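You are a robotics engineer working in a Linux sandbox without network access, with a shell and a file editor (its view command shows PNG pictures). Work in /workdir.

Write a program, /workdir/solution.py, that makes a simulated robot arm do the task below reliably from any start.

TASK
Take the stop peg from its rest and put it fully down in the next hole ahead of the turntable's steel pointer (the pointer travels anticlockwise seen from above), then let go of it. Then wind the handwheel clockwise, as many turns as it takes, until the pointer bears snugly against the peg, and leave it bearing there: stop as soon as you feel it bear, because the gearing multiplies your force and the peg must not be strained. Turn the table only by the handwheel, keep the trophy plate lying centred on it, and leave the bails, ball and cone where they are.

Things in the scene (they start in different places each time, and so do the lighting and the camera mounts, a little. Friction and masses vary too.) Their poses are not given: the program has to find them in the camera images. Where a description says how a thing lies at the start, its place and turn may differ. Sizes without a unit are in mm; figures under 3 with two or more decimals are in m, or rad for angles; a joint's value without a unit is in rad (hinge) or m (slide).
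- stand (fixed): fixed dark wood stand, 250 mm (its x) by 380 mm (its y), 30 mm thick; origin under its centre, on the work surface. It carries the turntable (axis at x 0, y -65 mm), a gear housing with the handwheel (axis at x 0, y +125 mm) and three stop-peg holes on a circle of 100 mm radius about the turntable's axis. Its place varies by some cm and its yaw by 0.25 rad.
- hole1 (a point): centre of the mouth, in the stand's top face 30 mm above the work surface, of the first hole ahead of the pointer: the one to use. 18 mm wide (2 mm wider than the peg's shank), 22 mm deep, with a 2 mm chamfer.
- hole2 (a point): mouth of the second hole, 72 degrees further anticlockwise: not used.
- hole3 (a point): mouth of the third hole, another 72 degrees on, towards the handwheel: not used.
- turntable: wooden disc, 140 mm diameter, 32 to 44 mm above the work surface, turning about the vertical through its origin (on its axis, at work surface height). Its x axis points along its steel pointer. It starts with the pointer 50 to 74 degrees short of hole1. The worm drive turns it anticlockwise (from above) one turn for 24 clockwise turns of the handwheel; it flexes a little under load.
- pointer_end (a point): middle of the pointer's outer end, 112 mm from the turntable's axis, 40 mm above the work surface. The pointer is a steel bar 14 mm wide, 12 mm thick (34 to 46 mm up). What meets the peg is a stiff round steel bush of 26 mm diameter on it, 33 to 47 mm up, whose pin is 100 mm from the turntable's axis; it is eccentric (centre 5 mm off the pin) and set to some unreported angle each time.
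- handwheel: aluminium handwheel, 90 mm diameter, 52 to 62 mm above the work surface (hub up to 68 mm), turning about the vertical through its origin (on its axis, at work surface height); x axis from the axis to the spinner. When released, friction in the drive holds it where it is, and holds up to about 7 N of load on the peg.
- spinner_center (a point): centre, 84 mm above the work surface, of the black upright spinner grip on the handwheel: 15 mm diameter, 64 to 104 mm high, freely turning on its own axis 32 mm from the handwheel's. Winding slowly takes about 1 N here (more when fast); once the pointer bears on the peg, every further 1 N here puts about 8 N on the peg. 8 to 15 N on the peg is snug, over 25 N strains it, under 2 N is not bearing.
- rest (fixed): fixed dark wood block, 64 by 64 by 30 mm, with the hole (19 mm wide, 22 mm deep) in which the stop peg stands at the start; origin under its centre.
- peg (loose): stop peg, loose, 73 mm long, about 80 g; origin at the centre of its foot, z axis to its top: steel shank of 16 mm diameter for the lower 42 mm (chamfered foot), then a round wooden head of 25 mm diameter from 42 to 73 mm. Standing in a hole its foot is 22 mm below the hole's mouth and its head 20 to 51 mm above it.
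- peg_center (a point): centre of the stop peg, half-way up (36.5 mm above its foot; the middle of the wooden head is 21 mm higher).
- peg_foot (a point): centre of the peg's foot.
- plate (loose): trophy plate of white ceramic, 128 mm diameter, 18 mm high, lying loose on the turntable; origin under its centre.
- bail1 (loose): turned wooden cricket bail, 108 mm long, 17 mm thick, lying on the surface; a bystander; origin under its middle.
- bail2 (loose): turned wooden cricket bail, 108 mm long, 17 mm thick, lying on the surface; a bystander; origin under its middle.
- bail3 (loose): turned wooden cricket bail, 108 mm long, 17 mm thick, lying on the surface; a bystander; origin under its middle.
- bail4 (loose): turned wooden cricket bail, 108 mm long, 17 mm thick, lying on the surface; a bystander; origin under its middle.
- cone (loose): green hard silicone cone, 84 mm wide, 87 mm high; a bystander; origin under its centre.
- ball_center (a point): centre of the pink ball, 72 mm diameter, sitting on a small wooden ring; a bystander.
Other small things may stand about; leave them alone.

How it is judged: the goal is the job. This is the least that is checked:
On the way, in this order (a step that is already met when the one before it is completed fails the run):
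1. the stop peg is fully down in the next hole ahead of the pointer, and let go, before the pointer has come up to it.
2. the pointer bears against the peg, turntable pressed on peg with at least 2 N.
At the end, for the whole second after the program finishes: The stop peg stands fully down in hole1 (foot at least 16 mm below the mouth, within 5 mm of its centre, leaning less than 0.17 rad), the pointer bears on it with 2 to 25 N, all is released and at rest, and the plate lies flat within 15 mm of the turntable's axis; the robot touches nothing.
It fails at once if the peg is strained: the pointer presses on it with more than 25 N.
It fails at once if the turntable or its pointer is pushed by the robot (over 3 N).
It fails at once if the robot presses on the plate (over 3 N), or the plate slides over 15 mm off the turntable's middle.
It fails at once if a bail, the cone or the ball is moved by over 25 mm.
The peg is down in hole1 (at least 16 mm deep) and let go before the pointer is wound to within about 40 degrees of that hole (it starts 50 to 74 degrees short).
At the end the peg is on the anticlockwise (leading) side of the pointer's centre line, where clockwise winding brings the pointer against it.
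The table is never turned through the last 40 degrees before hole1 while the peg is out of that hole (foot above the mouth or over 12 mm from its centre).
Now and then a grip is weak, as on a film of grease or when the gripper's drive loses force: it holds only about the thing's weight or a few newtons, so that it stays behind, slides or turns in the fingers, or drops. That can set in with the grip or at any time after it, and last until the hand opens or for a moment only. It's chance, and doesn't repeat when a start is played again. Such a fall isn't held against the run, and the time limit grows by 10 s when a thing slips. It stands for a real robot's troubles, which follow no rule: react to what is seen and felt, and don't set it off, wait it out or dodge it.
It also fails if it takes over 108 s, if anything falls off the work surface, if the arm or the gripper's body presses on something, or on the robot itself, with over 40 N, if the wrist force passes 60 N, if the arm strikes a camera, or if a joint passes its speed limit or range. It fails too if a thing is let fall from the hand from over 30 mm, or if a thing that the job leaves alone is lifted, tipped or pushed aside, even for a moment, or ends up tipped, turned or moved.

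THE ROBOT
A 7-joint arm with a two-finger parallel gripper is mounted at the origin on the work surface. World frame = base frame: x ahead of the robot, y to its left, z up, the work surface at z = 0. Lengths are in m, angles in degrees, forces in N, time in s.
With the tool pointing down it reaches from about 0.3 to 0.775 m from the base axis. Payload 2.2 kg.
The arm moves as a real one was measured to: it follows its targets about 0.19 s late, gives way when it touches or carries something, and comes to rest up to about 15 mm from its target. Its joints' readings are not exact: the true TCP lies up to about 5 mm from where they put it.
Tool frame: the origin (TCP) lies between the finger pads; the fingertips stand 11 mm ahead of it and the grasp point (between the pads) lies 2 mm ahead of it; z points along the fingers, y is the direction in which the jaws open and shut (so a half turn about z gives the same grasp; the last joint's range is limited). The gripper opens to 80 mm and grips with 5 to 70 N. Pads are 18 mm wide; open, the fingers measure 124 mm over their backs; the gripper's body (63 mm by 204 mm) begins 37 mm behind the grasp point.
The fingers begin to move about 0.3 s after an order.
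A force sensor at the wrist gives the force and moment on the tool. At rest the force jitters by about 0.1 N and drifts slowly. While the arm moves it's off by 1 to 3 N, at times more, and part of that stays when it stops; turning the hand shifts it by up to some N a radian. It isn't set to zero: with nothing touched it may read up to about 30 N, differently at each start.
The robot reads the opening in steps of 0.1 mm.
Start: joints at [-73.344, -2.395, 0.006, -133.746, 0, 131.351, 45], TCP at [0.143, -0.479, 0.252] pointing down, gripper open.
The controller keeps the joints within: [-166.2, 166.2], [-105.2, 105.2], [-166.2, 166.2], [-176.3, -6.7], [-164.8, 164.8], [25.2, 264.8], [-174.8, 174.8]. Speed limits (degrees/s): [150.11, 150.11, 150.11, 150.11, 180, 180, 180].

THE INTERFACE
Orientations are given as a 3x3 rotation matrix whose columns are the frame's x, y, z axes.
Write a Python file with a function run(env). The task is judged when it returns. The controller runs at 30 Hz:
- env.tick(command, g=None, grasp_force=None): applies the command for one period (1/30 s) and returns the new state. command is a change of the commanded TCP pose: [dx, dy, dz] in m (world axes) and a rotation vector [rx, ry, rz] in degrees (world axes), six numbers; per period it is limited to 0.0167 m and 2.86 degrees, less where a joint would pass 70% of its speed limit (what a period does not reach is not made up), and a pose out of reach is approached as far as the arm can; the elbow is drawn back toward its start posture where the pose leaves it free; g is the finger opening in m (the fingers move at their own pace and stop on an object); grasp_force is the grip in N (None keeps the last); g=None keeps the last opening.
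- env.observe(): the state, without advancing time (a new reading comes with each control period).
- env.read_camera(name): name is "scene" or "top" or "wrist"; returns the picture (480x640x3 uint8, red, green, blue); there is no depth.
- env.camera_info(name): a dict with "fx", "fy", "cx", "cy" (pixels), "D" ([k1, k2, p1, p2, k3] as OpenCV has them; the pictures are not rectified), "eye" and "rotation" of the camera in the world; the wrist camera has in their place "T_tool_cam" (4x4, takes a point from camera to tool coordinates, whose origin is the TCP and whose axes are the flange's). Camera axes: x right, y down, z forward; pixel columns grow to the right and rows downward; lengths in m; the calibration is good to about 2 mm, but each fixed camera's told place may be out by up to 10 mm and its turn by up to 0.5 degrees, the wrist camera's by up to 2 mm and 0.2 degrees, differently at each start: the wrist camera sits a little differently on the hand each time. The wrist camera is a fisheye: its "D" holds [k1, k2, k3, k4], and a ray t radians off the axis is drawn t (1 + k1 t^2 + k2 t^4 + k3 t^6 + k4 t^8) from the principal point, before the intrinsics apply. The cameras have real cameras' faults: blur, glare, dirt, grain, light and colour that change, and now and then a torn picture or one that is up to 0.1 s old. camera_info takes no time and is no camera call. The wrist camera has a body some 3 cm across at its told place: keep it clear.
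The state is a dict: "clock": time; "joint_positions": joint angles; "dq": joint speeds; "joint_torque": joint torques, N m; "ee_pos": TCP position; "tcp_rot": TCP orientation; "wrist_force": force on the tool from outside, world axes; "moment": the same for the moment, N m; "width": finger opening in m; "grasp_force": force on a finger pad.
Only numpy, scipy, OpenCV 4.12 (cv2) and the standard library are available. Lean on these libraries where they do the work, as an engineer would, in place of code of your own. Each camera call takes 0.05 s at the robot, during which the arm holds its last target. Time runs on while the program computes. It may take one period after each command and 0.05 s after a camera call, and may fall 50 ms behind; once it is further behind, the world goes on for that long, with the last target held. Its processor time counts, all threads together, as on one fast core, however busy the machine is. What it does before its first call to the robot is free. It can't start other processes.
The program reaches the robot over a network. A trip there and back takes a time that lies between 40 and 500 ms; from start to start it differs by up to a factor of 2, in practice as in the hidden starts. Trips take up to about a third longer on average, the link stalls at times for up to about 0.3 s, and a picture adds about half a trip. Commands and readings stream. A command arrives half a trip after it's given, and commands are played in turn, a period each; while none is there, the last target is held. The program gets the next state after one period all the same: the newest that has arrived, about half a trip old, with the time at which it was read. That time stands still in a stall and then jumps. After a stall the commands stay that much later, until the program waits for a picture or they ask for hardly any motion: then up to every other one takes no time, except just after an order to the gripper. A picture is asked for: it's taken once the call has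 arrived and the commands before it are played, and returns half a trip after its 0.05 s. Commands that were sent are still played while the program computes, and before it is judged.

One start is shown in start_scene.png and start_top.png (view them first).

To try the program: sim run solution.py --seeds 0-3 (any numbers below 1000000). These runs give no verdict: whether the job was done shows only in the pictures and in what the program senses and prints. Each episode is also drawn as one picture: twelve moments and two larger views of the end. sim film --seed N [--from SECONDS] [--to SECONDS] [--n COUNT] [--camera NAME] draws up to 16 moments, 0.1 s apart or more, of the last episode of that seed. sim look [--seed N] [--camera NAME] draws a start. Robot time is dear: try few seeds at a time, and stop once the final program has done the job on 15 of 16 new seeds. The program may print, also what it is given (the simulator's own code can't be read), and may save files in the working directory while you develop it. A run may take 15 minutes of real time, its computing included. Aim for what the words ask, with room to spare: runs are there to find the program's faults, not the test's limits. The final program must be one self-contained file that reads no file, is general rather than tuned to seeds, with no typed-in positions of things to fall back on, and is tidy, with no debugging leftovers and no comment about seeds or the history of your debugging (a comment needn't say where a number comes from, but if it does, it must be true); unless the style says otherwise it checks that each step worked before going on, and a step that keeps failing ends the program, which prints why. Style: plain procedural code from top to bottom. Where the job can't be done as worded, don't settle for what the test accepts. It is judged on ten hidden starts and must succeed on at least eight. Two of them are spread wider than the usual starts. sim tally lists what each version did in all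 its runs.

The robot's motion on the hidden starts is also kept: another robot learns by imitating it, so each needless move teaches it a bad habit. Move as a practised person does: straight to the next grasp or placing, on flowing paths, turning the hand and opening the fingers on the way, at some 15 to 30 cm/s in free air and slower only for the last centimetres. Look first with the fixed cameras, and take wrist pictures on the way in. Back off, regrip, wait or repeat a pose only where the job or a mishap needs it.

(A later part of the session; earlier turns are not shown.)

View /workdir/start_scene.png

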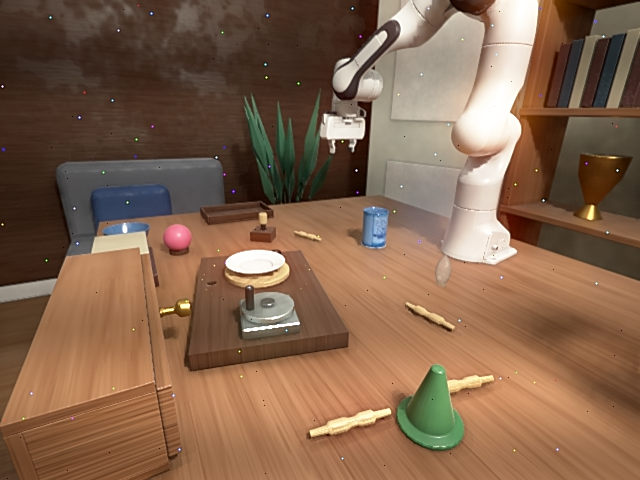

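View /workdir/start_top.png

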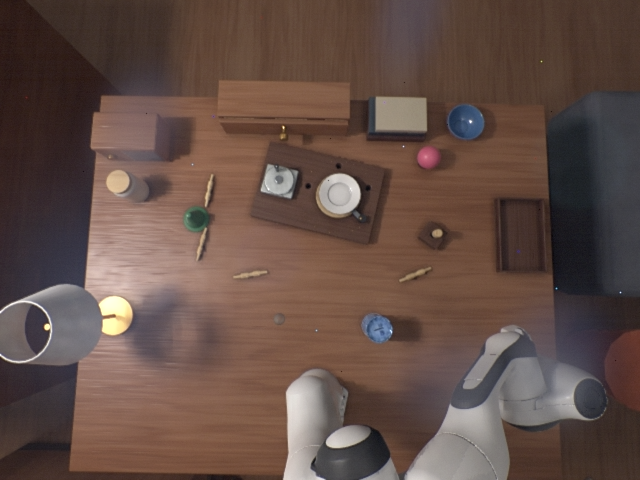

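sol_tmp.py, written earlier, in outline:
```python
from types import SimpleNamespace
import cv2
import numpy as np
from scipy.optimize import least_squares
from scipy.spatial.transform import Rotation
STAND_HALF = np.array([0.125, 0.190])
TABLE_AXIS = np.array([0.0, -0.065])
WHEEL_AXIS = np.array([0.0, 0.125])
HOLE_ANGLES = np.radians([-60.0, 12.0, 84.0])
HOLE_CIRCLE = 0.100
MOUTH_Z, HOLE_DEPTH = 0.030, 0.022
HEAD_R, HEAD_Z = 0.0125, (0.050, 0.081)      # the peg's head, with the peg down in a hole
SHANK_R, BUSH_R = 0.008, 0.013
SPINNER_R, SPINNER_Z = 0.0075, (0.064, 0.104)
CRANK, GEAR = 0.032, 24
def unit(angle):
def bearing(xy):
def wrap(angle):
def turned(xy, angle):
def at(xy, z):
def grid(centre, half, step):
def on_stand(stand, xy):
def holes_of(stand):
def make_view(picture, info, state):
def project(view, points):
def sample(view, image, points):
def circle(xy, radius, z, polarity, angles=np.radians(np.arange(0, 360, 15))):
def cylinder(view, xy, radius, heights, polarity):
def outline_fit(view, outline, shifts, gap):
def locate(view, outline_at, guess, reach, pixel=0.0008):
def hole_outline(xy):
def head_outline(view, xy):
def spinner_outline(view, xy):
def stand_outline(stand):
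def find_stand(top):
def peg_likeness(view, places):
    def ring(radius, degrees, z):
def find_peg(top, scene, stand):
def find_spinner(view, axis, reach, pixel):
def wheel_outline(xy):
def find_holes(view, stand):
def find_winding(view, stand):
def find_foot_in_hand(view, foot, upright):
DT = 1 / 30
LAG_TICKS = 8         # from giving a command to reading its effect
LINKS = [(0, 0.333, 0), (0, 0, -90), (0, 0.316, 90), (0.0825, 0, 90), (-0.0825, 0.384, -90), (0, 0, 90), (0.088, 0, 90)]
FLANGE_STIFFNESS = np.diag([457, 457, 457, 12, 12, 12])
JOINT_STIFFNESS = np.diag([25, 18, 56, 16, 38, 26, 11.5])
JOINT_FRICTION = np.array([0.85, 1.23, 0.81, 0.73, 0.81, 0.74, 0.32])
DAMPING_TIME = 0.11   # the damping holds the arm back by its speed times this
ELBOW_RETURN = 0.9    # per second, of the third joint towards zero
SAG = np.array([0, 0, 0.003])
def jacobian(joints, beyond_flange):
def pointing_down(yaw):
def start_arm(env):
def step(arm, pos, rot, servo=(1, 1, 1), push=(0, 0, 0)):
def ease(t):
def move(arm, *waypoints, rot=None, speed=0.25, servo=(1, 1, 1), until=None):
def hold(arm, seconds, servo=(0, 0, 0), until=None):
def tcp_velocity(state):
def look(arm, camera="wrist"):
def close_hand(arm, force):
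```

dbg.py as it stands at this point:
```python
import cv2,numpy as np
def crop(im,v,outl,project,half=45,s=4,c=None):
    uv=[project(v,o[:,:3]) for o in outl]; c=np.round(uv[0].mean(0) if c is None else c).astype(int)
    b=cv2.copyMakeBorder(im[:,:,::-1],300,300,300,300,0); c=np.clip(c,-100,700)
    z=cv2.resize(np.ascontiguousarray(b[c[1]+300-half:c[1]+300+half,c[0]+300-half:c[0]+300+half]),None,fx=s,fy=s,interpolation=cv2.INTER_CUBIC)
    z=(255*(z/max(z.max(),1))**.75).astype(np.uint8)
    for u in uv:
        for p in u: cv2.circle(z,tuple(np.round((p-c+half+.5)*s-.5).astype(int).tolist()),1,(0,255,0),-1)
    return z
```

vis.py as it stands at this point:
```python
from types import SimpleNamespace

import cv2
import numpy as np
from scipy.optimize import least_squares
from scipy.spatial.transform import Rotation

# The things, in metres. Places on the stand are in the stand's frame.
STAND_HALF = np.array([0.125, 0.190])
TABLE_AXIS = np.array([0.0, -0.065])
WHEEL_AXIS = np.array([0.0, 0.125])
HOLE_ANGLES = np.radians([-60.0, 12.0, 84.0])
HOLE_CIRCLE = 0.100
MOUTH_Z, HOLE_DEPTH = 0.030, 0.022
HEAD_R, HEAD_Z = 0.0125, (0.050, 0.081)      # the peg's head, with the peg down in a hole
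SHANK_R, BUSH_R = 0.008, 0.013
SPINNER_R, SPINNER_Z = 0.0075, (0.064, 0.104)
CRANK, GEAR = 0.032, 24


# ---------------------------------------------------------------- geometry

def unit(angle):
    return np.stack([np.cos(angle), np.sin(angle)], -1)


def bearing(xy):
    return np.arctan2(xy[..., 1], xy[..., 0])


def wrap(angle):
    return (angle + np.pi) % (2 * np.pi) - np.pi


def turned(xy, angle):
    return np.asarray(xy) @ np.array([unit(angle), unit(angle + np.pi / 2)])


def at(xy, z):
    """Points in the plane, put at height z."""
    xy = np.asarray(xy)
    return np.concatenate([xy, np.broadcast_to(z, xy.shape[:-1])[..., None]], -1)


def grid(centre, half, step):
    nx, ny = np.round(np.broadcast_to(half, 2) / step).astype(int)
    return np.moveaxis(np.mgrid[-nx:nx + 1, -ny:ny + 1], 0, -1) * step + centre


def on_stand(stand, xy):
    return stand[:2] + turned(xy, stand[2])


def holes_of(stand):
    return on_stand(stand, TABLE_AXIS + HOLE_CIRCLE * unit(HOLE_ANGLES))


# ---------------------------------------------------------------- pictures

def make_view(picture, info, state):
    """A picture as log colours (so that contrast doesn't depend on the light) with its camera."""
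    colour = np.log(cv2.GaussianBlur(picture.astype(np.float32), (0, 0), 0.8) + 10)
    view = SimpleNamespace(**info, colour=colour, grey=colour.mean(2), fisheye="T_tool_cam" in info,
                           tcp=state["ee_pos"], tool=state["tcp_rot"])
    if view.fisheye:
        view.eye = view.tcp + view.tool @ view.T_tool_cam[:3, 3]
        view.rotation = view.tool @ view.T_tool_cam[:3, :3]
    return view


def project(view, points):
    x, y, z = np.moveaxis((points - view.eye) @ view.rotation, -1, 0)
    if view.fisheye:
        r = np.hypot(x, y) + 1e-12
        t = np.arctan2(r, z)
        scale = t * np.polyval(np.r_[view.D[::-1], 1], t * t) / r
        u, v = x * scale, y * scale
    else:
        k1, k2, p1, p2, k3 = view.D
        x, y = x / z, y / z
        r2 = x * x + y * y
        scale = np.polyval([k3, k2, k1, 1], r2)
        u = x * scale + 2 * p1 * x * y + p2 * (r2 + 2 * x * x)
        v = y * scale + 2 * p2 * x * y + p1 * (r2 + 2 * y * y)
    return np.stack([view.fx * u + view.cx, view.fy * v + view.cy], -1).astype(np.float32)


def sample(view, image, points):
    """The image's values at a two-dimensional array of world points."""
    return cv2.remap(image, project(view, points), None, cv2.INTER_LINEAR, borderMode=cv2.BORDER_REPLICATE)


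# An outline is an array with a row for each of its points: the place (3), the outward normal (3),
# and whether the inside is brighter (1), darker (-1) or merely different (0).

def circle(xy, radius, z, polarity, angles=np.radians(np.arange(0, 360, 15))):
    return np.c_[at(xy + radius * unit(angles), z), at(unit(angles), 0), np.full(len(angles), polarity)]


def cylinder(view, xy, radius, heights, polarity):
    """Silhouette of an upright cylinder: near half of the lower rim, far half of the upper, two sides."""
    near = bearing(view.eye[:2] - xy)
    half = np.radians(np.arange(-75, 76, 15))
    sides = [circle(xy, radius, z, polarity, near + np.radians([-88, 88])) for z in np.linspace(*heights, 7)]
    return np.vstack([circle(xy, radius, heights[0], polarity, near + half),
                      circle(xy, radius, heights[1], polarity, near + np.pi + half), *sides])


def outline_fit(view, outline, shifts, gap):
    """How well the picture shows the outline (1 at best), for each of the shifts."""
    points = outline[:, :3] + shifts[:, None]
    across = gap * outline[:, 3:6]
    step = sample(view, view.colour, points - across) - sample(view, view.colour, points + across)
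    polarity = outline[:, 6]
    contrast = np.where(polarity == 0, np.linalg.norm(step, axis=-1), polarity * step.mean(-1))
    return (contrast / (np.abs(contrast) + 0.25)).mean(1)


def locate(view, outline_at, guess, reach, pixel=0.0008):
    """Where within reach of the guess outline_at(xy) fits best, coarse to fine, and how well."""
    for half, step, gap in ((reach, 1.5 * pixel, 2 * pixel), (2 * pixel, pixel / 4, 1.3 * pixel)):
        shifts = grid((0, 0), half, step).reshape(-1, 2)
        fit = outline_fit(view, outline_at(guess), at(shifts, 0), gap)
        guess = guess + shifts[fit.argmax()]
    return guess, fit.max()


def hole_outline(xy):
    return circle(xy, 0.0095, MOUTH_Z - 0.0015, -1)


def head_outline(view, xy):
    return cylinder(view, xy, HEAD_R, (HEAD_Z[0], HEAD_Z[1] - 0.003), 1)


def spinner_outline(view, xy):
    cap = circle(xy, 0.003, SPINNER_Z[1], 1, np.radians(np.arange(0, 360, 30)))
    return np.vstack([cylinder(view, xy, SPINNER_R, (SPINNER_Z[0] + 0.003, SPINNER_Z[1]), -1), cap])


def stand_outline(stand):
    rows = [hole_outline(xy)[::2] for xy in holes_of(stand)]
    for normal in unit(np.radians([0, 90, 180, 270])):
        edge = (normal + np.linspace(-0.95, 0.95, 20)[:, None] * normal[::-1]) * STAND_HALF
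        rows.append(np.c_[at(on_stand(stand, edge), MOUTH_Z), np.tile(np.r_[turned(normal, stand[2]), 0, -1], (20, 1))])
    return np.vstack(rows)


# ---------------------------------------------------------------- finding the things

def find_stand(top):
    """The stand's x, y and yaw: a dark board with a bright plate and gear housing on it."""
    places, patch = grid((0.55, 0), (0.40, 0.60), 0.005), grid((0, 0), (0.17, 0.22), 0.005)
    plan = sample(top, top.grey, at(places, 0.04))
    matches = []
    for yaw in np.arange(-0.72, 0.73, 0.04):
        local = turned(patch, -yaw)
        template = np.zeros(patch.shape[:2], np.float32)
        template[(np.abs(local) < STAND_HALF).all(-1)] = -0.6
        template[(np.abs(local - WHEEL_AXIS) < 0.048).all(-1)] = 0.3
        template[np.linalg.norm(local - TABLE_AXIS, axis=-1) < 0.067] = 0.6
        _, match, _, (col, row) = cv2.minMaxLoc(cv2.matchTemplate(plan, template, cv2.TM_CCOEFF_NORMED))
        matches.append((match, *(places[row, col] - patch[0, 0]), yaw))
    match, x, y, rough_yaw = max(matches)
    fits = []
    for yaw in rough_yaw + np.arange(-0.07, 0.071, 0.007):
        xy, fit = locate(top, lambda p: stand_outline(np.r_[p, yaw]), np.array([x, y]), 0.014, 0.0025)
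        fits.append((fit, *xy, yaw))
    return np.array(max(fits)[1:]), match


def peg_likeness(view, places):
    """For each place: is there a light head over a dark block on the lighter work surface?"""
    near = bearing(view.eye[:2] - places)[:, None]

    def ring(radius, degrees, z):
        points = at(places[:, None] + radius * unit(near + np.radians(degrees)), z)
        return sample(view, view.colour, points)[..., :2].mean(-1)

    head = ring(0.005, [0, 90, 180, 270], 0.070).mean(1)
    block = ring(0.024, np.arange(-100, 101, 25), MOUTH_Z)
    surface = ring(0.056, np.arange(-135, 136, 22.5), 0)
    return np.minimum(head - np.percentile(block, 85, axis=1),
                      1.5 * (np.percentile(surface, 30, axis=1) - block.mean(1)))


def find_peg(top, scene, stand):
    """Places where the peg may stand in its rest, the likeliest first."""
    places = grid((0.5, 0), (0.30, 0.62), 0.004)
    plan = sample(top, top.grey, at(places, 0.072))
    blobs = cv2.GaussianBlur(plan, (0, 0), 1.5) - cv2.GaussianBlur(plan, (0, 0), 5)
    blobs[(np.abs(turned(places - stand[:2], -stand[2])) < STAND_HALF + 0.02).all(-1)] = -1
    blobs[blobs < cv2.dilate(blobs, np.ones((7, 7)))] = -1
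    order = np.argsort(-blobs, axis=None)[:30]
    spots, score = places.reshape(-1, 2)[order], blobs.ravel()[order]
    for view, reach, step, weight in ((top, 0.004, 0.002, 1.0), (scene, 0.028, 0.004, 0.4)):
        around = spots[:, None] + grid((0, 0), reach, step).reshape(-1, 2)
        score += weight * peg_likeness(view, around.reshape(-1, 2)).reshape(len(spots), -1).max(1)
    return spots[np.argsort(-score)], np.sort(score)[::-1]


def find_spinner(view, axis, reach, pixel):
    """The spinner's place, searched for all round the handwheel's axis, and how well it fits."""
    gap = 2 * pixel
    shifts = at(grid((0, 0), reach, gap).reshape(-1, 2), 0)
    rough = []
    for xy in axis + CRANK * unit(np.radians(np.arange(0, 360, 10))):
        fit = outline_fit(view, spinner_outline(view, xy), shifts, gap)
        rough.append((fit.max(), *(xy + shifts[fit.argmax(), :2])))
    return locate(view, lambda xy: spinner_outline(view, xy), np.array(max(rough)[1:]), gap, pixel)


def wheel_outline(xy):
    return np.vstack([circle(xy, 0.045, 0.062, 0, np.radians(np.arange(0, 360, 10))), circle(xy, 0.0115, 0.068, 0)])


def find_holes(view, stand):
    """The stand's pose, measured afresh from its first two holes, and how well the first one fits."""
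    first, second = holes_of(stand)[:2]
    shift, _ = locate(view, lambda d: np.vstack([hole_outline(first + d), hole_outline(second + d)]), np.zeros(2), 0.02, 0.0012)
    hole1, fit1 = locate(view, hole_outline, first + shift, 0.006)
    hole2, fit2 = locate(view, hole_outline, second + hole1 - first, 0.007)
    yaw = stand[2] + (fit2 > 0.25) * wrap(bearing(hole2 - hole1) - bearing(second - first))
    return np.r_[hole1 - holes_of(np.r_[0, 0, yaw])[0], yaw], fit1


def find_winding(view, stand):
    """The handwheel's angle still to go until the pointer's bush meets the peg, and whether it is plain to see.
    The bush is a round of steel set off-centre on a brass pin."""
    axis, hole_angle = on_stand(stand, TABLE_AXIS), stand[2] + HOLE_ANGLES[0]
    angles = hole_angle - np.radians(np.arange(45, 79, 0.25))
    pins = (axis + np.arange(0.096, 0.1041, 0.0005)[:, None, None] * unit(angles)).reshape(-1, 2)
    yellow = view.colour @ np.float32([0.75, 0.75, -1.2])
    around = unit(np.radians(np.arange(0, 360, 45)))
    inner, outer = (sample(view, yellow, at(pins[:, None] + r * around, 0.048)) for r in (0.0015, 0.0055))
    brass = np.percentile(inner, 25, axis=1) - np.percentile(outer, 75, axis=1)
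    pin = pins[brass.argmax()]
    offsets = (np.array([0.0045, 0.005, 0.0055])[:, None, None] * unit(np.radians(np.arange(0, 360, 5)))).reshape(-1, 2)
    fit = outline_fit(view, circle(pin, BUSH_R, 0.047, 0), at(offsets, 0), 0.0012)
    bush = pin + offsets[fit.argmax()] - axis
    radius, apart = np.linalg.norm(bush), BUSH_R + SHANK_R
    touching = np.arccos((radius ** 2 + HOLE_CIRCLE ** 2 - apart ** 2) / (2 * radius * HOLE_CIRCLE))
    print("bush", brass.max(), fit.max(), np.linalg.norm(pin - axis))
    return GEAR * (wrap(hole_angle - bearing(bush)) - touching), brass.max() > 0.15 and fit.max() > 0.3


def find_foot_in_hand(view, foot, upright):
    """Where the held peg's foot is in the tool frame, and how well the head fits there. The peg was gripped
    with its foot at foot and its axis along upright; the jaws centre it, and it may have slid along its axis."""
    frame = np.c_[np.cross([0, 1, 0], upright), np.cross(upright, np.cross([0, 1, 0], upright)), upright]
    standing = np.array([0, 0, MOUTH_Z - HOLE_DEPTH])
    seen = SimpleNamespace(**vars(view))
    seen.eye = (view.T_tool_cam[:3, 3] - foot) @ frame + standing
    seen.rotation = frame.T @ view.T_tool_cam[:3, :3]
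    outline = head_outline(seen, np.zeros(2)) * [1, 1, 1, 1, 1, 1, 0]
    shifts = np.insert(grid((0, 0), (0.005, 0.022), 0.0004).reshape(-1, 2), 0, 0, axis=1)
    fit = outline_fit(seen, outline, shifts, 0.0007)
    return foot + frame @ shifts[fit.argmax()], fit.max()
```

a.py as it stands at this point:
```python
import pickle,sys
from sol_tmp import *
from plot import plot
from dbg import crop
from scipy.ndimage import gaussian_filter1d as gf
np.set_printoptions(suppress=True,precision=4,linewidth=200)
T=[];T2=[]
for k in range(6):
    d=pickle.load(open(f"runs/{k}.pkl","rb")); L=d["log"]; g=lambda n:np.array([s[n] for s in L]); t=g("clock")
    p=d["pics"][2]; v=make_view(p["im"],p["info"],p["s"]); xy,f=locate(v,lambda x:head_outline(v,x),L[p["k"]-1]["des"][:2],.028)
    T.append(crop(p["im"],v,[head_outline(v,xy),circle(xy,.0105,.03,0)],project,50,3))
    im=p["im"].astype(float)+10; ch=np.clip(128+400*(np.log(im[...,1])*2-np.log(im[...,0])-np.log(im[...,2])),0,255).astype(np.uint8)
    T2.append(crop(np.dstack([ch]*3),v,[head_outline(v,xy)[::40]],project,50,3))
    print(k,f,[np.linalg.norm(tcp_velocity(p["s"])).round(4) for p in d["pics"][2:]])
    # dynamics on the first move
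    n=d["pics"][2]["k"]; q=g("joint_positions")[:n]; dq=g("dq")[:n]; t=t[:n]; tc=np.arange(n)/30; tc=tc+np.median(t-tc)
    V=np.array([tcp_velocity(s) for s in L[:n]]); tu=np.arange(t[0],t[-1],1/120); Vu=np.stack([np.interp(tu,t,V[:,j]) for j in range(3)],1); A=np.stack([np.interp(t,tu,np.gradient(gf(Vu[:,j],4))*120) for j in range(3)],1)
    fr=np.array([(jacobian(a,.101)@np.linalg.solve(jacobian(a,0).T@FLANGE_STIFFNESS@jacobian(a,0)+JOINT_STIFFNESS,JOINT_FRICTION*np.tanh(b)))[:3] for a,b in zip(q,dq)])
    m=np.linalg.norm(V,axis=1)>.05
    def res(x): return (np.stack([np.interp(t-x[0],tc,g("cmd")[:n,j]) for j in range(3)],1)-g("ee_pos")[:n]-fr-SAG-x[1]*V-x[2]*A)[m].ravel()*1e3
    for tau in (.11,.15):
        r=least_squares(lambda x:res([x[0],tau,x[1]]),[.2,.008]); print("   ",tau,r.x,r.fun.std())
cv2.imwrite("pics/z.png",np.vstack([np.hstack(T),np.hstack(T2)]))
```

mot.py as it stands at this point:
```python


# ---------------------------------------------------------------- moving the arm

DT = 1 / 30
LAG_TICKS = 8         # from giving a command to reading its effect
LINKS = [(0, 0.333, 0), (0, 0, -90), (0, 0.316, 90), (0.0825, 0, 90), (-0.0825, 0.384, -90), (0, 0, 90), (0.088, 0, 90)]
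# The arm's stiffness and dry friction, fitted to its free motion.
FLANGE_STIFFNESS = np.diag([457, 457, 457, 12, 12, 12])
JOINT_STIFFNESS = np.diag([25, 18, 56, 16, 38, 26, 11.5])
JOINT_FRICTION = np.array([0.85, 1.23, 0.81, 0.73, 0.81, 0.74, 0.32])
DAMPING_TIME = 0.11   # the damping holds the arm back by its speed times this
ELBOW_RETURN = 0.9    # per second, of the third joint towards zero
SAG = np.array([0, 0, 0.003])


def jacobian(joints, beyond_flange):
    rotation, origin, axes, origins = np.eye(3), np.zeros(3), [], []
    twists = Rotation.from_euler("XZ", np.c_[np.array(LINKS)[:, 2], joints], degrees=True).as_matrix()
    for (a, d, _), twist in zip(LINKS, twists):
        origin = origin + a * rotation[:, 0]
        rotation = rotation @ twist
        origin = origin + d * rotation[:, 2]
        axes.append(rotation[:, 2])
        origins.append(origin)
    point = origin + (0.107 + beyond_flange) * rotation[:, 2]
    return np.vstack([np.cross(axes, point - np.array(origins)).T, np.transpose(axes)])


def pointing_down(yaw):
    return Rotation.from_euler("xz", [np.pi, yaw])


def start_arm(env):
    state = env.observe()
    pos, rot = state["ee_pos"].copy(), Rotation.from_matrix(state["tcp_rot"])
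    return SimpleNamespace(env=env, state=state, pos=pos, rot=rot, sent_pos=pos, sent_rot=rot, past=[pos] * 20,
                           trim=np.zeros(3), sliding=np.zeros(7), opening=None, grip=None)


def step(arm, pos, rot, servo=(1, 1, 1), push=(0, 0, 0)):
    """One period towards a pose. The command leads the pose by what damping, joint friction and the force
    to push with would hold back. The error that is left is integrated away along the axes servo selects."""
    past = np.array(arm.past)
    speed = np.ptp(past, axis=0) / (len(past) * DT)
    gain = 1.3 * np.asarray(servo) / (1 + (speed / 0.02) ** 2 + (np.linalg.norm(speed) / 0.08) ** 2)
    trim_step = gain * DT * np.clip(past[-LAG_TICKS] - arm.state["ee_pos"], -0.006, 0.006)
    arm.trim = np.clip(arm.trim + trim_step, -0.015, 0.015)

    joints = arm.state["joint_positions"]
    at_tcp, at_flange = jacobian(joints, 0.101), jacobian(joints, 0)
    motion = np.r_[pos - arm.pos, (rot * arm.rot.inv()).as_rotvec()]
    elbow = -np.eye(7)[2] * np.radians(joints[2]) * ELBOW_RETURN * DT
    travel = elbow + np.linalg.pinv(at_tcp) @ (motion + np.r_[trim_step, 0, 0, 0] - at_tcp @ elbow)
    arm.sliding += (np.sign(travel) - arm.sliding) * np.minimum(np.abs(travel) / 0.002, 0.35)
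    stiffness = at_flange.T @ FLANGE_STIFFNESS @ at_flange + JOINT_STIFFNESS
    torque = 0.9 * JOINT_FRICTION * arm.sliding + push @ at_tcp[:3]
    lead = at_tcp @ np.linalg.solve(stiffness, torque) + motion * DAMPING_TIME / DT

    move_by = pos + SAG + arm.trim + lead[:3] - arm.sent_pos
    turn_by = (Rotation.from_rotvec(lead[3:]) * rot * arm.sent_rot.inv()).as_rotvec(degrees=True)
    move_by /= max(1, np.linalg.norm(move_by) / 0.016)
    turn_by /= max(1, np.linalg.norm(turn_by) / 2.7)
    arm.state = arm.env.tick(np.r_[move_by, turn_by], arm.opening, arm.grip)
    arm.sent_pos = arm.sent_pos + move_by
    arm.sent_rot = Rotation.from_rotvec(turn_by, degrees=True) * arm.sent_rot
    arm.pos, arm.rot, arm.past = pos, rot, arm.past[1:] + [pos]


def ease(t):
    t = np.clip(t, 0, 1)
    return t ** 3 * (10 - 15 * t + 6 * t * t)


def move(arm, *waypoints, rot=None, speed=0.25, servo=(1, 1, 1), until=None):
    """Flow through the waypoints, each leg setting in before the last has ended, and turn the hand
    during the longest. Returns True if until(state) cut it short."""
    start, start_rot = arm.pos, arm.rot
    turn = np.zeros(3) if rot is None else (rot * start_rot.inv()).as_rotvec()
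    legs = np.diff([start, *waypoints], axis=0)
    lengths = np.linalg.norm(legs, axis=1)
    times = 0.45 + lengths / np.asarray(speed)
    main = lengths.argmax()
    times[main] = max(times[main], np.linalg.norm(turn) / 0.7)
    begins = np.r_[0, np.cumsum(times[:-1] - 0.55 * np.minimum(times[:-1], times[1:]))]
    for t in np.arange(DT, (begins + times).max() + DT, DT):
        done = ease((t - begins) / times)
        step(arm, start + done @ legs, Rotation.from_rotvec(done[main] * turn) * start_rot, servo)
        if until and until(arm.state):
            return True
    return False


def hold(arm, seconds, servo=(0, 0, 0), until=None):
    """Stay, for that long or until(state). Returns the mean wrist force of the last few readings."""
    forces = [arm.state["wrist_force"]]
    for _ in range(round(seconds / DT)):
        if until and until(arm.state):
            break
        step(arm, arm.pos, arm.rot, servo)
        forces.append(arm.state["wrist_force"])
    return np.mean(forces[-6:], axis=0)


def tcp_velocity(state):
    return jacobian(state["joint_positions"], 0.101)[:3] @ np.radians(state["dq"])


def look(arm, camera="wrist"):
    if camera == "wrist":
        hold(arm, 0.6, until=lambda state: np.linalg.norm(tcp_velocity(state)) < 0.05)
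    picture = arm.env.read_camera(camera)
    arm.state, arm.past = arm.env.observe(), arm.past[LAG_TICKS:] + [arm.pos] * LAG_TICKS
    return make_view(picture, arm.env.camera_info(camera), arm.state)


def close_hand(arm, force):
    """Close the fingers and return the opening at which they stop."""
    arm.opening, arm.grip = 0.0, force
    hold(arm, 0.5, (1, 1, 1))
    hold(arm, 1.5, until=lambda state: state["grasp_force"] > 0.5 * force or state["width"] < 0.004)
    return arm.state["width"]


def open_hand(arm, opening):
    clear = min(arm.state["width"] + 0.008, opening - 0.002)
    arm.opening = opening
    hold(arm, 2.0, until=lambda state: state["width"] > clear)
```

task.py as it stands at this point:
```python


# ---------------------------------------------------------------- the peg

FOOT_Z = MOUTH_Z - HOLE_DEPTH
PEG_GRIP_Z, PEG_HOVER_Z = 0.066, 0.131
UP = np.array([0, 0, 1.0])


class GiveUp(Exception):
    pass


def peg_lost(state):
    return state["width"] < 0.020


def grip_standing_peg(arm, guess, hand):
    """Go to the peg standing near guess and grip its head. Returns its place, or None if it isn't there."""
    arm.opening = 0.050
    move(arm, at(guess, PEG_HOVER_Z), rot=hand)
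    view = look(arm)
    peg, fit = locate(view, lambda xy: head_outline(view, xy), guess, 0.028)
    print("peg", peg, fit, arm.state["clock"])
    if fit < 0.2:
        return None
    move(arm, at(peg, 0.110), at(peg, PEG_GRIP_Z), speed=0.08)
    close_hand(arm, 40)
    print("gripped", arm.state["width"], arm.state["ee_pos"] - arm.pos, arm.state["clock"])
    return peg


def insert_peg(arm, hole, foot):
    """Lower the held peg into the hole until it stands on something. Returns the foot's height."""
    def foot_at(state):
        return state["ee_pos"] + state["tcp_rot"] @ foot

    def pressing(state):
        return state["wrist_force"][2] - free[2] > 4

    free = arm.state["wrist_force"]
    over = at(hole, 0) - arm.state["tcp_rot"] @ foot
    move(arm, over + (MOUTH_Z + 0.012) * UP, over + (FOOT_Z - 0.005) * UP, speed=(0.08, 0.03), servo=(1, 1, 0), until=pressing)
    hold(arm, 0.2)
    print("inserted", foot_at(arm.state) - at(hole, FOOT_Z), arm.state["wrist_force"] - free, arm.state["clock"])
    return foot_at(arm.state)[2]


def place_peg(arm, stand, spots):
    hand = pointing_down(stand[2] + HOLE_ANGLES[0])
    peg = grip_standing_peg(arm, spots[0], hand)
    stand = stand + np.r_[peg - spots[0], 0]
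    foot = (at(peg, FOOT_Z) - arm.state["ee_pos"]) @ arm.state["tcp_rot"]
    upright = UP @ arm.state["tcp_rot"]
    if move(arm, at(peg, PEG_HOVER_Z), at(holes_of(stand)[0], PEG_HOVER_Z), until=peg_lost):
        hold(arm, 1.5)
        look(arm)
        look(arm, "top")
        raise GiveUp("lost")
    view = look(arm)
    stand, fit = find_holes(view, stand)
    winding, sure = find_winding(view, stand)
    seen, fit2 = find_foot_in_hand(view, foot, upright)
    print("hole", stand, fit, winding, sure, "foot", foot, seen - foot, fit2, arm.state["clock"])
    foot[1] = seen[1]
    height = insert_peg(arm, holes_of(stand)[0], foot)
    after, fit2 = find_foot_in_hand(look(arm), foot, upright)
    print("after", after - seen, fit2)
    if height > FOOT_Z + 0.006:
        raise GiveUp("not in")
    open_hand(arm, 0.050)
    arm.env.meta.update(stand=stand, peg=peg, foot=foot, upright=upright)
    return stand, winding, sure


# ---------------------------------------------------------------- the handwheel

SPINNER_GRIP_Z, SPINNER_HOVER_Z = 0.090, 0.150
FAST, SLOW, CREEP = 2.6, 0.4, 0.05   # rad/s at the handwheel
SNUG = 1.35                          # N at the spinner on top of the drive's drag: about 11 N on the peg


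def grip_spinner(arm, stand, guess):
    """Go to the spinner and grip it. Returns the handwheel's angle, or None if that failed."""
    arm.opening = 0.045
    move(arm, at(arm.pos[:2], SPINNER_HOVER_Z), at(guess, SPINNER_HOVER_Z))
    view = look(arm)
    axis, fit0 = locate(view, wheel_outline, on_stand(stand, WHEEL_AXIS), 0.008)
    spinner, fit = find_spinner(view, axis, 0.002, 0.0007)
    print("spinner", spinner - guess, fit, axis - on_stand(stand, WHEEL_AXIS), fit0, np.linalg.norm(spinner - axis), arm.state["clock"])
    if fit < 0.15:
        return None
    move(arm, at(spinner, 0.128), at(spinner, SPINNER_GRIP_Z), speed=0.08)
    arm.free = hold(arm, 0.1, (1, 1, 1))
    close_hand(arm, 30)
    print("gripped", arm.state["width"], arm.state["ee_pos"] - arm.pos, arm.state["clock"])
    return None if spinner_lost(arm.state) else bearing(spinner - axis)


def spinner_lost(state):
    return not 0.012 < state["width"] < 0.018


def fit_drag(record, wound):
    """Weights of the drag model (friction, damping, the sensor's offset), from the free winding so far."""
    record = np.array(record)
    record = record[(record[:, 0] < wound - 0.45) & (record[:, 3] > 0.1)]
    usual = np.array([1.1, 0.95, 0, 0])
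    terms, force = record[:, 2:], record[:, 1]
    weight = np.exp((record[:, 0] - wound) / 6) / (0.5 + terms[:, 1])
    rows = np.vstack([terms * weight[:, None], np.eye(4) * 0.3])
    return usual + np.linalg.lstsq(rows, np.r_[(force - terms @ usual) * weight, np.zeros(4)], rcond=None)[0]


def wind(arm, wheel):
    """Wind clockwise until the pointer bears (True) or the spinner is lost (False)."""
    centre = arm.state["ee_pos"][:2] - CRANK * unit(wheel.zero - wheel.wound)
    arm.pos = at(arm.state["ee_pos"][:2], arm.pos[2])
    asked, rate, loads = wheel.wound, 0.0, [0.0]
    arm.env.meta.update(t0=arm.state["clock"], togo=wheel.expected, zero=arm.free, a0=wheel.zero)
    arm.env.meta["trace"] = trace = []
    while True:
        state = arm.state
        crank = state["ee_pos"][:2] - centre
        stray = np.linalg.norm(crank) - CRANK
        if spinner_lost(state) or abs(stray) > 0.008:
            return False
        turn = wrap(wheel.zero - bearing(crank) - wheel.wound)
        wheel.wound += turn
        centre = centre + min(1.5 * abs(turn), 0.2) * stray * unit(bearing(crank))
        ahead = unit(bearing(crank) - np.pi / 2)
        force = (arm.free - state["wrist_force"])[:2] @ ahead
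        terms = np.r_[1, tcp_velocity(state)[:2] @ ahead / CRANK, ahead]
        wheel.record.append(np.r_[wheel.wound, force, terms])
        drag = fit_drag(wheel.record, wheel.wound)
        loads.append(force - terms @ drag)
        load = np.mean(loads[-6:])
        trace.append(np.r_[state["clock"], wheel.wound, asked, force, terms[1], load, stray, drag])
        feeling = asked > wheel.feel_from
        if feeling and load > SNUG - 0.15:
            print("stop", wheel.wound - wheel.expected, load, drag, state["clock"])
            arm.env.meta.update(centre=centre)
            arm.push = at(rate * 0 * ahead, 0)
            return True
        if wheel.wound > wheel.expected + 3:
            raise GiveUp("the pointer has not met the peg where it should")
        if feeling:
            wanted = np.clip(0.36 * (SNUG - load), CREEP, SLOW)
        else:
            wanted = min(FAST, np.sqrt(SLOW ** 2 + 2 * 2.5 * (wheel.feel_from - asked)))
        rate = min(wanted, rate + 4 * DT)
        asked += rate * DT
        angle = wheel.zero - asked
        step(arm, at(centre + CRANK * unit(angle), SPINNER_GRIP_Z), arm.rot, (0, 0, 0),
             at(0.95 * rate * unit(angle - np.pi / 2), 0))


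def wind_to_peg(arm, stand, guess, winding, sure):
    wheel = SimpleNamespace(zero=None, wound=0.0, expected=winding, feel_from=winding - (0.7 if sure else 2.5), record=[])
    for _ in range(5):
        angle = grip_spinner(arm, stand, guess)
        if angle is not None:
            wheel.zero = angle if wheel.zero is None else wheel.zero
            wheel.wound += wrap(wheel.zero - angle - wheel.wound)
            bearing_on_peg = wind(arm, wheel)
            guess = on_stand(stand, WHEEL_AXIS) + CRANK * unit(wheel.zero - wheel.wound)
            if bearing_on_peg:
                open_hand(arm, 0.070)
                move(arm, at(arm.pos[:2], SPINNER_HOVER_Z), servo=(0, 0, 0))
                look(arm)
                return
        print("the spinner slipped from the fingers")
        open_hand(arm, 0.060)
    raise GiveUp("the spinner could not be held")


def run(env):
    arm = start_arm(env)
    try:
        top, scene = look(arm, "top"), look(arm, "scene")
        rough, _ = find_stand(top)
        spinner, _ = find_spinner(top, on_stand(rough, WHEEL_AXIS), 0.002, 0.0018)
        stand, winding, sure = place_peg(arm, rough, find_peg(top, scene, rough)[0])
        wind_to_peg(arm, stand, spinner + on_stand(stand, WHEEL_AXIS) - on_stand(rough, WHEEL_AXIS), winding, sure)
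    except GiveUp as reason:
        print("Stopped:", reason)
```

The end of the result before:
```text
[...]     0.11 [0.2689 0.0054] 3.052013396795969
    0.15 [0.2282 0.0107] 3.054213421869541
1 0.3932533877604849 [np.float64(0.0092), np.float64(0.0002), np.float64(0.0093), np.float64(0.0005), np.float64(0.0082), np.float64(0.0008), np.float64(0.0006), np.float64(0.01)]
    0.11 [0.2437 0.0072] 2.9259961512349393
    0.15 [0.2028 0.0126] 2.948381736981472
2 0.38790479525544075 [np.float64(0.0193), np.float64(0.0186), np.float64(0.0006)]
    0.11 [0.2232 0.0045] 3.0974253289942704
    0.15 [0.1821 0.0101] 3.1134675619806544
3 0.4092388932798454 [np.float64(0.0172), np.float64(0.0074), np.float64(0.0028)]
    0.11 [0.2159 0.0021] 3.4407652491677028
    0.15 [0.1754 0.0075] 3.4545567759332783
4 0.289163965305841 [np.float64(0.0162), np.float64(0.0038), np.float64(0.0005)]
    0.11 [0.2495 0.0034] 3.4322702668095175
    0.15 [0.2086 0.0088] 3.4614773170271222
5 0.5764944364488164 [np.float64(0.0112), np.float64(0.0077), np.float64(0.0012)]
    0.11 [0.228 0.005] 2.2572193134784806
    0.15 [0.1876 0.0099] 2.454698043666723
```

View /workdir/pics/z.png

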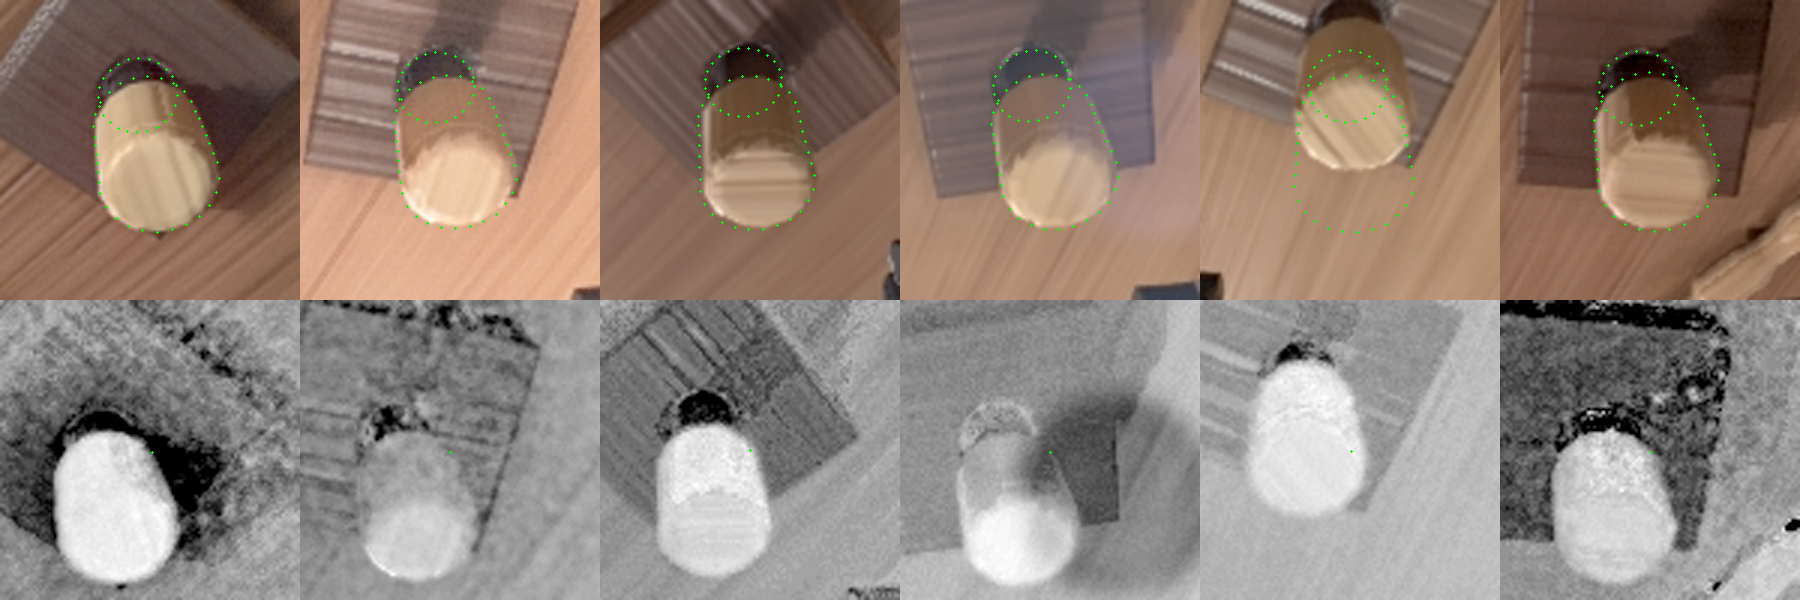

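```bash
cd /workdir; python3 - <<'E'
s=open("vis.py").read()
s=s.replace('''# An outline is an array with a row for each of its points: the place (3), the outward normal (3),
# and whether the inside is brighter (1), darker (-1) or merely different (0).
''','''# An outline is an array with a row for each of its points: the place (3), the outward normal (3),
# and how the inside's colour stands out from the outside's (3), which is one of these:
LIGHT, DARK, OTHER = np.full(3, 1 / 3), np.full(3, -1 / 3), np.zeros(3)
PALE_WOOD = np.array([-1.3, 3.1, -1.4])

''')
s=s.replace("np.full(len(angles), polarity)","np.tile(polarity, (len(angles), 1))")
s=s.replace('''    polarity = outline[:, 6]
    contrast = np.where(polarity == 0, np.linalg.norm(step, axis=-1), polarity * step.mean(-1))''','''    polarity = outline[:, 6:]
    contrast = np.where(polarity.any(1), (step * polarity).sum(-1), np.linalg.norm(step, axis=-1))''')
s=s.replace("MOUTH_Z - 0.0015, -1)","MOUTH_Z - 0.0015, DARK)").replace("0.003), 1)","0.003), PALE_WOOD)").replace("SPINNER_Z[1], 1,","SPINNER_Z[1], LIGHT,").replace("SPINNER_Z[1]), -1)","SPINNER_Z[1]), DARK)").replace("stand[2]), 0, -1]","stand[2]), 0, DARK]").replace("0.062, 0,","0.062, OTHER,").replace("0.068, 0)","0.068, OTHER)").replace("0.047, 0)","0.047, OTHER)")
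s=s.replace("polarity","shade")
s=s.replace('''def spinner_outline''','''def standing_peg_outline(view, xy):
    rim = circle(xy, 0.0105, MOUTH_Z - 0.001, DARK, bearing(view.eye[:2] - xy) + np.radians(np.arange(-70, 71, 10)))
    return np.vstack([head_outline(view, xy), rim])


def spinner_outline''')
a=s.index("def find_foot_in_hand")
s=s[:a]+'''def find_peg_in_hand(view, foot, upright):
    """How far the held peg sits from where it was gripped (foot and axis, all in the tool frame),
    and how well its head fits there."""
    frame = np.c_[np.cross([0, 1, 0], upright), np.cross(upright, np.cross([0, 1, 0], upright)), upright]
    seen = SimpleNamespace(**vars(view))
    seen.eye = (view.T_tool_cam[:3, 3] - foot) @ frame + (0, 0, MOUTH_Z - HOLE_DEPTH)
    seen.rotation = frame.T @ view.T_tool_cam[:3, :3]
    outline, shift = head_outline(seen, np.zeros(2)), np.zeros(3)
    for reach, step, gap in (((9, 3, 18), 0.0012, 0.0012), ((7, 4, 7), 0.0003, 0.0007)):
        shifts = shift + step * np.mgrid[tuple(slice(-n, n + 1) for n in reach)].reshape(3, -1).T
        fit = outline_fit(seen, outline, shifts, gap)
        shift = shifts[fit.argmax()]
    return frame @ shift, fit.max()
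'''
s=s.replace("view.eye = view.tcp + view.tool @ view.T_tool_cam[:3, 3]","view.eye = view.tcp + view.tool @ view.T_tool_cam[:3, 3]")
open("vis.py","w").write(s)
E
cat vis.py mot.py > sol_tmp.py; cat > a.py <<'E'
import pickle,sys,time
from sol_tmp import *
from dbg import crop
np.set_printoptions(suppress=True,precision=4,linewidth=200)
T=[]
for k in range(6):
    d=pickle.load(open(f"runs/{k}.pkl","rb")); L=d["log"]; V=[make_view(p["im"],p["info"],p["s"]) for p in d["pics"]]
    p=d["pics"][2]; v=V[2]; xy,f=locate(v,lambda x:standing_peg_outline(v,x),L[p["k"]-1]["des"][:2],.028)
    xy2,f2=locate(v,lambda x:head_outline(v,x),xy,.01)
    T.append(crop(p["im"],v,[standing_peg_outline(v,xy)],project,50,3))
    s=[s for s in L if s["grasp_force"]>12][0]; foot=(at(xy,.008)-s["ee_pos"])@s["tcp_rot"]; up=s["tcp_rot"][2]; t=time.process_time()
    print(k,f,xy2-xy,f2,foot*1e3,[np.hstack(find_peg_in_hand(w,foot,up))*[1e3,1e3,1e3,1] for w in V[3:5]],time.process_time()-t)
cv2.imwrite("pics/z.png",np.hstack(T))
E
python3 a.py
```

View /workdir/pics/z.png

```text
0 0.6257511897473249 [-0.0004 -0.0002] 0.6993582955885089 [-1.787  -1.5231 58.8978] [array([-4.2118, -0.9715,  2.9591,  0.4688]), array([-5.4168, -0.1009,  4.175 ,  0.3471])] 0.232124907
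1 0.4294307583253604 [0. 0.] 0.38838035930815096 [-1.5414 -0.2014 60.0746] [array([-11.7717,   1.3714,   6.4958,   0.252 ]), array([-10.1708,   1.546 ,  -2.4851,   0.2339])] 0.19164505200000015
2 0.542945741047688 [ 0.     -0.0002] 0.5139036219861963 [-1.4609  0.5485 57.7347] [array([-1.8014, -0.6085,  2.0964,  0.2885]), array([-2.101 , -0.3061,  1.4974,  0.4632])] 0.18530947600000003
3 0.40115928329175465 [-0.0002  0.    ] 0.3830025742731297 [-1.8456  0.6203 58.1081] [array([ 3.9259,  1.5413, -9.2823,  0.2227]), array([-10.23  ,   1.152 ,  10.7767,   0.2307])] 0.18582272899999985
4 0.4720489836432593 [ 0.     -0.0004] 0.3998190255622211 [13.7585 -0.3001 58.2824] [array([ 11.0962,   2.2265, -20.9888,   0.2524]), array([-2.9994,  0.2819,  3.0023,  0.4805])] 0.19269925899999985
5 0.5731953290651619 [-0.0002 -0.0004] 0.5825573641455848 [-1.2298  0.4686 56.4079] [array([ 1.4923, -0.5885, -2.7068,  0.2852]), array([-4.1982, -0.0026,  0.6119,  0.4188])] 0.18601647799999999
```

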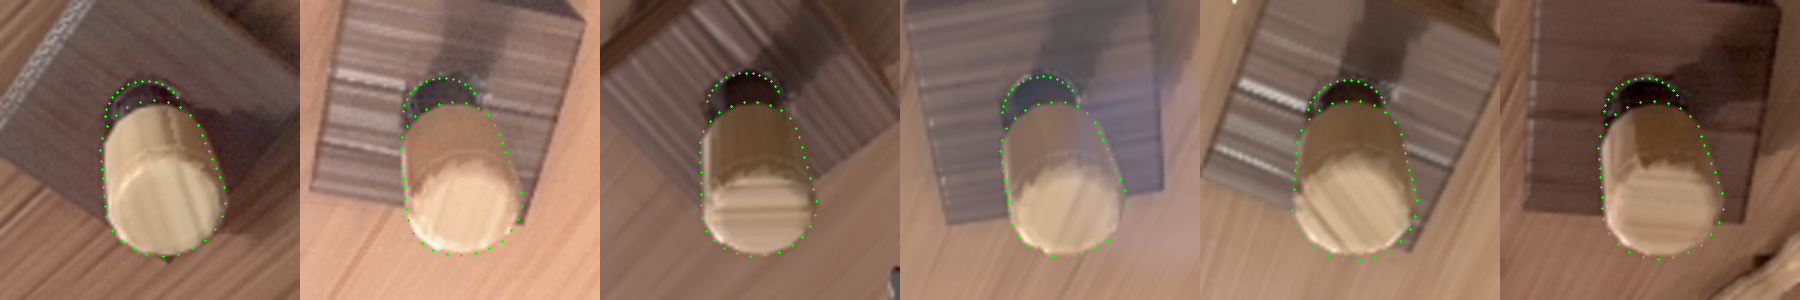

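```bash
cd /workdir; python3 - <<'E'
s=open("vis.py").read()
a=s.index("def find_peg_in_hand")
s=s[:a]+'''def find_peg_in_hand(view, foot, upright):
    """How far the held peg sits sideways and upwards of where it was gripped (foot and axis in the
    tool frame), and how well its head fits there."""
    ahead = np.cross([0, 1, 0], upright)
    frame = np.c_[ahead, np.cross(upright, ahead), upright]
    seen = SimpleNamespace(**vars(view))
    seen.eye = (view.T_tool_cam[:3, 3] - foot) @ frame + (0, 0, FOOT_Z)
    seen.rotation = frame.T @ view.T_tool_cam[:3, :3]
    outline = head_outline(seen, np.zeros(2))
    outline[:, 6:] = OTHER
    shifts = np.insert(grid((0, 0), (0.004, 0.022), 0.0004).reshape(-1, 2), 0, 0, axis=1)
    fit = outline_fit(seen, outline, shifts, 0.0007)
    _, sideways, upwards = shifts[fit.argmax()]
    return sideways * frame[:, 1], upwards, fit.max()
'''
s=s.replace("MOUTH_Z, HOLE_DEPTH = 0.030, 0.022","MOUTH_Z, FOOT_Z = 0.030, 0.008                # a hole's mouth and its bottom")
s=s.replace("def make_view(picture, info, state):","def make_view(picture, info, tcp, tool):").replace(''', fisheye="T_tool_cam" in info,
                           tcp=state["ee_pos"], tool=state["tcp_rot"])''',''', fisheye="T_tool_cam" in info)''').replace("view.tcp +","tcp +").replace("view.tool @","tool @")
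open("vis.py","w").write(s)
s=open("mot.py").read()
s=s.replace("ELBOW_RETURN =","INERTIA_TIME = 0.006  # and its inertia by its acceleration times this\nELBOW_RETURN =")
s=s.replace("trim=np.zeros(3),","trim=np.zeros(3), smooth=np.zeros(3),")
s=s.replace("motion * DAMPING_TIME / DT\n",'''motion * DAMPING_TIME / DT
    speeding_up = 0.6 * (motion[:3] - arm.smooth)
    arm.smooth += speeding_up
    lead[:3] += np.clip(speeding_up / DT ** 2, -1.5, 1.5) * INERTIA_TIME
''').replace("np.linalg.norm(speed) / 0.08","np.linalg.norm(speed) / 0.05")
s=s.replace("tcp_velocity(state)) < 0.05","tcp_velocity(state)) < 0.035")
s=s.replace("    return make_view(picture, arm.env.camera_info(camera), arm.state)",'''    tcp = arm.state["ee_pos"] - PICTURE_AGE * tcp_velocity(arm.state)
    return make_view(picture, arm.env.camera_info(camera), tcp, arm.state["tcp_rot"])''').replace("LINKS = [","PICTURE_AGE = 0.06    # how much older a picture is than the state that comes with it\nLINKS = [")
s=s.replace('''    for t in np.arange(DT, (begins + times).max() + DT, DT):
        done''','''    t, pace, stopping = 0.0, 1.0, False
    while t < (begins + times).max() and pace > 0:
        t += pace * DT
        done''').replace('''        if until and until(arm.state):
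            return True
    return False
''','''        stopping = stopping or bool(until and until(arm.state))
        pace -= 0.125 * stopping
    return stopping
''')
open("mot.py","w").write(s)
s=open("task.py").read()
s=s.replace("FOOT_Z = MOUTH_Z - HOLE_DEPTH\n","").replace("lambda xy: head_outline(view, xy), guess","lambda xy: standing_peg_outline(view, xy), guess")
a=s.index("def insert_peg"); b=s.index("def place_peg")
s=s[:a]+'''def lower_peg(arm, aim, foot):
    """Lower the peg's foot at aim, giving way to the hole's chamfer, until it stands firmly on something."""
    free = hold(arm, DT, (1, 1, 1))
    reach = arm.rot.apply(foot)
    start, height = arm.pos[:2] + reach[:2], arm.pos[2] + reach[2]
    force, speed, lined_up, firm = np.zeros(3), 0.0, False, 0.0
    for t in np.arange(DT, 6, DT):
        state = arm.state
        actual = state["ee_pos"] + state["tcp_rot"] @ foot
        force += 0.3 * (state["wrist_force"] - free - force)
        near = actual[2] < MOUTH_Z + 0.018
        lined_up = lined_up or t > 2 or (near and np.linalg.norm(actual[:2] - aim) < 0.0013)
        if force[2] > 1.5:
            aim = aim + np.clip(force[:2], -3, 3) * 0.002 * DT
        firm = firm + DT if force[2] > (2.0 if actual[2] < FOOT_Z + 0.003 else 7.0) else 0.0
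        if firm > (0.1 if actual[2] < FOOT_Z + 0.003 else 0.8) or actual[2] < FOOT_Z - 0.006 or peg_lost(state):
            break
        wanted = np.clip(3.5 * (height - MOUTH_Z - 0.005), 0.03 * lined_up, 0.12)
        speed = min(wanted, speed + 0.5 * DT, 0.006 * (9 - force[2]))
        height -= speed * DT
        reach += 0.15 * (state["tcp_rot"] @ foot - reach)
        step(arm, at(start + (aim - start) * ease(t / 0.5), height) - reach, arm.rot, (1, 1, 0))
    print("lowered", t, actual - at(aim, FOOT_Z), force, arm.state["clock"])
    return actual[2]


'''+s[b:]
a=s.index("    seen, fit2 = find_foot"); b=s.index("    if height > FOOT_Z")
s=s[:a]+'''    side, slid, fit2 = find_peg_in_hand(view, foot, upright)
    print("hole", stand, fit, winding, sure, "foot", foot, side, slid, fit2, arm.state["clock"])
    height = lower_peg(arm, holes_of(stand)[0], foot + side)
    print("after", find_peg_in_hand(look(arm), foot, upright))
'''+s[b:]
open("task.py","w").write(s)
E
cat vis.py mot.py task.py wrap.py > dev.py; sim run dev.py --seeds 2-5
```

```text
seed 2: ran (31.72 s, 0.17 s of it while the program computed)
  peaks (forces smoothed over 0.04 s; joint_speed as a share of its limit): {'wrist_N': 10.46, 'joint_speed': 0.31}
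  printed:
    peg [ 0.5642 -0.4212] 0.4167215096000008 3.2083
    gripped 0.024191999999999998 [ 0.0008 -0.0006 -0.    ] 5.3333
    bush 0.64669347 0.5027591761088986 0.10099999999999998
    hole [ 0.5895  0.0219 -0.2268] 0.5337756185155133 22.49598076903007 True foot [-0.0008  0.0002  0.058 ] [ 0.     -0.0004 -0.    ] 0.0012000000000000001 0.545821271378264 7.8333
    lowered 2.333333333333333 [ 0.0008 -0.0002 -0.0005] [-1.0444  0.7813  3.8071] 10.1667
    after (array([-0.,  0.,  0.]), np.float64(0.0012000000000000001), np.float64(0.6401375609434514))
    spinner [-0.0028 -0.0008] 0.5736108306733946 [-0.0034 -0.0034] 0.6017832143906543 0.0324905601856768 13.5333
    gripped 0.014471999999999999 [ 0.0012 -0.0005  0.    ] 15.7
    stop 0.49029305121957023 1.2643471856553894 [ 1.0589  0.8727 -0.1659  0.0698] 28.6417
    saved 7
seed 3: ran (9.55 s, 0.37 s of it while the program computed)
  peaks (forces smoothed over 0.04 s; joint_speed as a share of its limit): {'wrist_N': 1.91, 'joint_speed': 0.25}
  printed:
    peg [ 0.5152 -0.4184] 0.5354753753969888 3.1333
    gripped 0.024191999999999998 [ 0.0008 -0.0006 -0.0002] 5.3
    Stopped: lost
    saved 6
seed 4: ran (30.92 s, 0.4 s of it while the program computed)
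  peaks (forces smoothed over 0.04 s; joint_speed as a share of its limit): {'wrist_N': 8.17, 'joint_speed': 0.28}
  printed:
    peg [ 0.5212 -0.4724] 0.47293011135020535 3.0333
    gripped 0.024083999999999998 [ 0.0004 -0.0003 -0.0003] 5.3833
    bush 0.6982472 0.654952194486887 0.1005
    hole [ 0.6116  0.0604 -0.2315] 0.7427490943615437 16.80103414084798 True foot [-0.0003 -0.0001  0.0577] [0. 0. 0.] -0.0012000000000000001 0.5478156247036734 8.3
    lowered 2.1333333333333333 [ 0.0016 -0.0005 -0.0005] [-2.7999  0.0861  4.9481] 10.5
    after (array([0.    , 0.0004, 0.    ]), np.float64(0.0024000000000000002), np.float64(0.6494927670105449))
    spinner [-0.0054 -0.0014] 0.4982778921578294 [-0.0042 -0.0024] 0.580024580725649 0.031895735048104674 13.6833
    gripped 0.014471999999999999 [ 0.0012 -0.0005 -0.0002] 15.8917
    stop 0.9896352447474008 1.2390548037800595 [ 0.9004  1.0504 -0.1205 -0.1418] 27.7583
    saved 8
seed 5: ran (35.06 s, 0.17 s of it while the program computed)
  peaks (forces smoothed over 0.04 s; joint_speed as a share of its limit): {'wrist_N': 10.84, 'joint_speed': 0.28}
  printed:
    peg [ 0.4284 -0.3252] 0.588479756360931 3.0167
    gripped 0.024083999999999998 [ 0.0009 -0.0002 -0.0013] 5.1917
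    bush 0.62916875 0.575142361300126 0.10100000000000003
    hole [ 0.6104 -0.0406 -0.1363] 0.7807581954649123 24.35324665004855 True foot [-0.0003  0.0004  0.0567] [-0.     -0.0004 -0.    ] 0.0 0.6476320163081474 7.4083
    lowered 2.533333333333333 [ 0.0011 -0.0006  0.0005] [-0.7362  0.3855  3.8385] 9.95
    after (array([-0.    , -0.0004, -0.    ]), np.float64(0.0012000000000000001), np.float64(0.6731456512623298))
    spinner [-0.0137 -0.0036] 0.4242720815259662 [-0.0056 -0.0044] 0.5760907896544986 0.030651971552173855 13.1083
    gripped 0.014256 [ 0.0016 -0.0007 -0.0002] 15.3833
    stop 1.6063233912752892 1.2278405484222525 [ 1.0454  0.8732  0.2691 -0.2145] 31.9417
    saved 9
seed 2 drawn, picture: /workdir/pics/film_25_2.png
seed 3 drawn, picture: /workdir/pics/film_25_3.png
seed 4 drawn, picture: /workdir/pics/film_25_4.png
seed 5 drawn, picture: /workdir/pics/film_25_5.png
4 run
```

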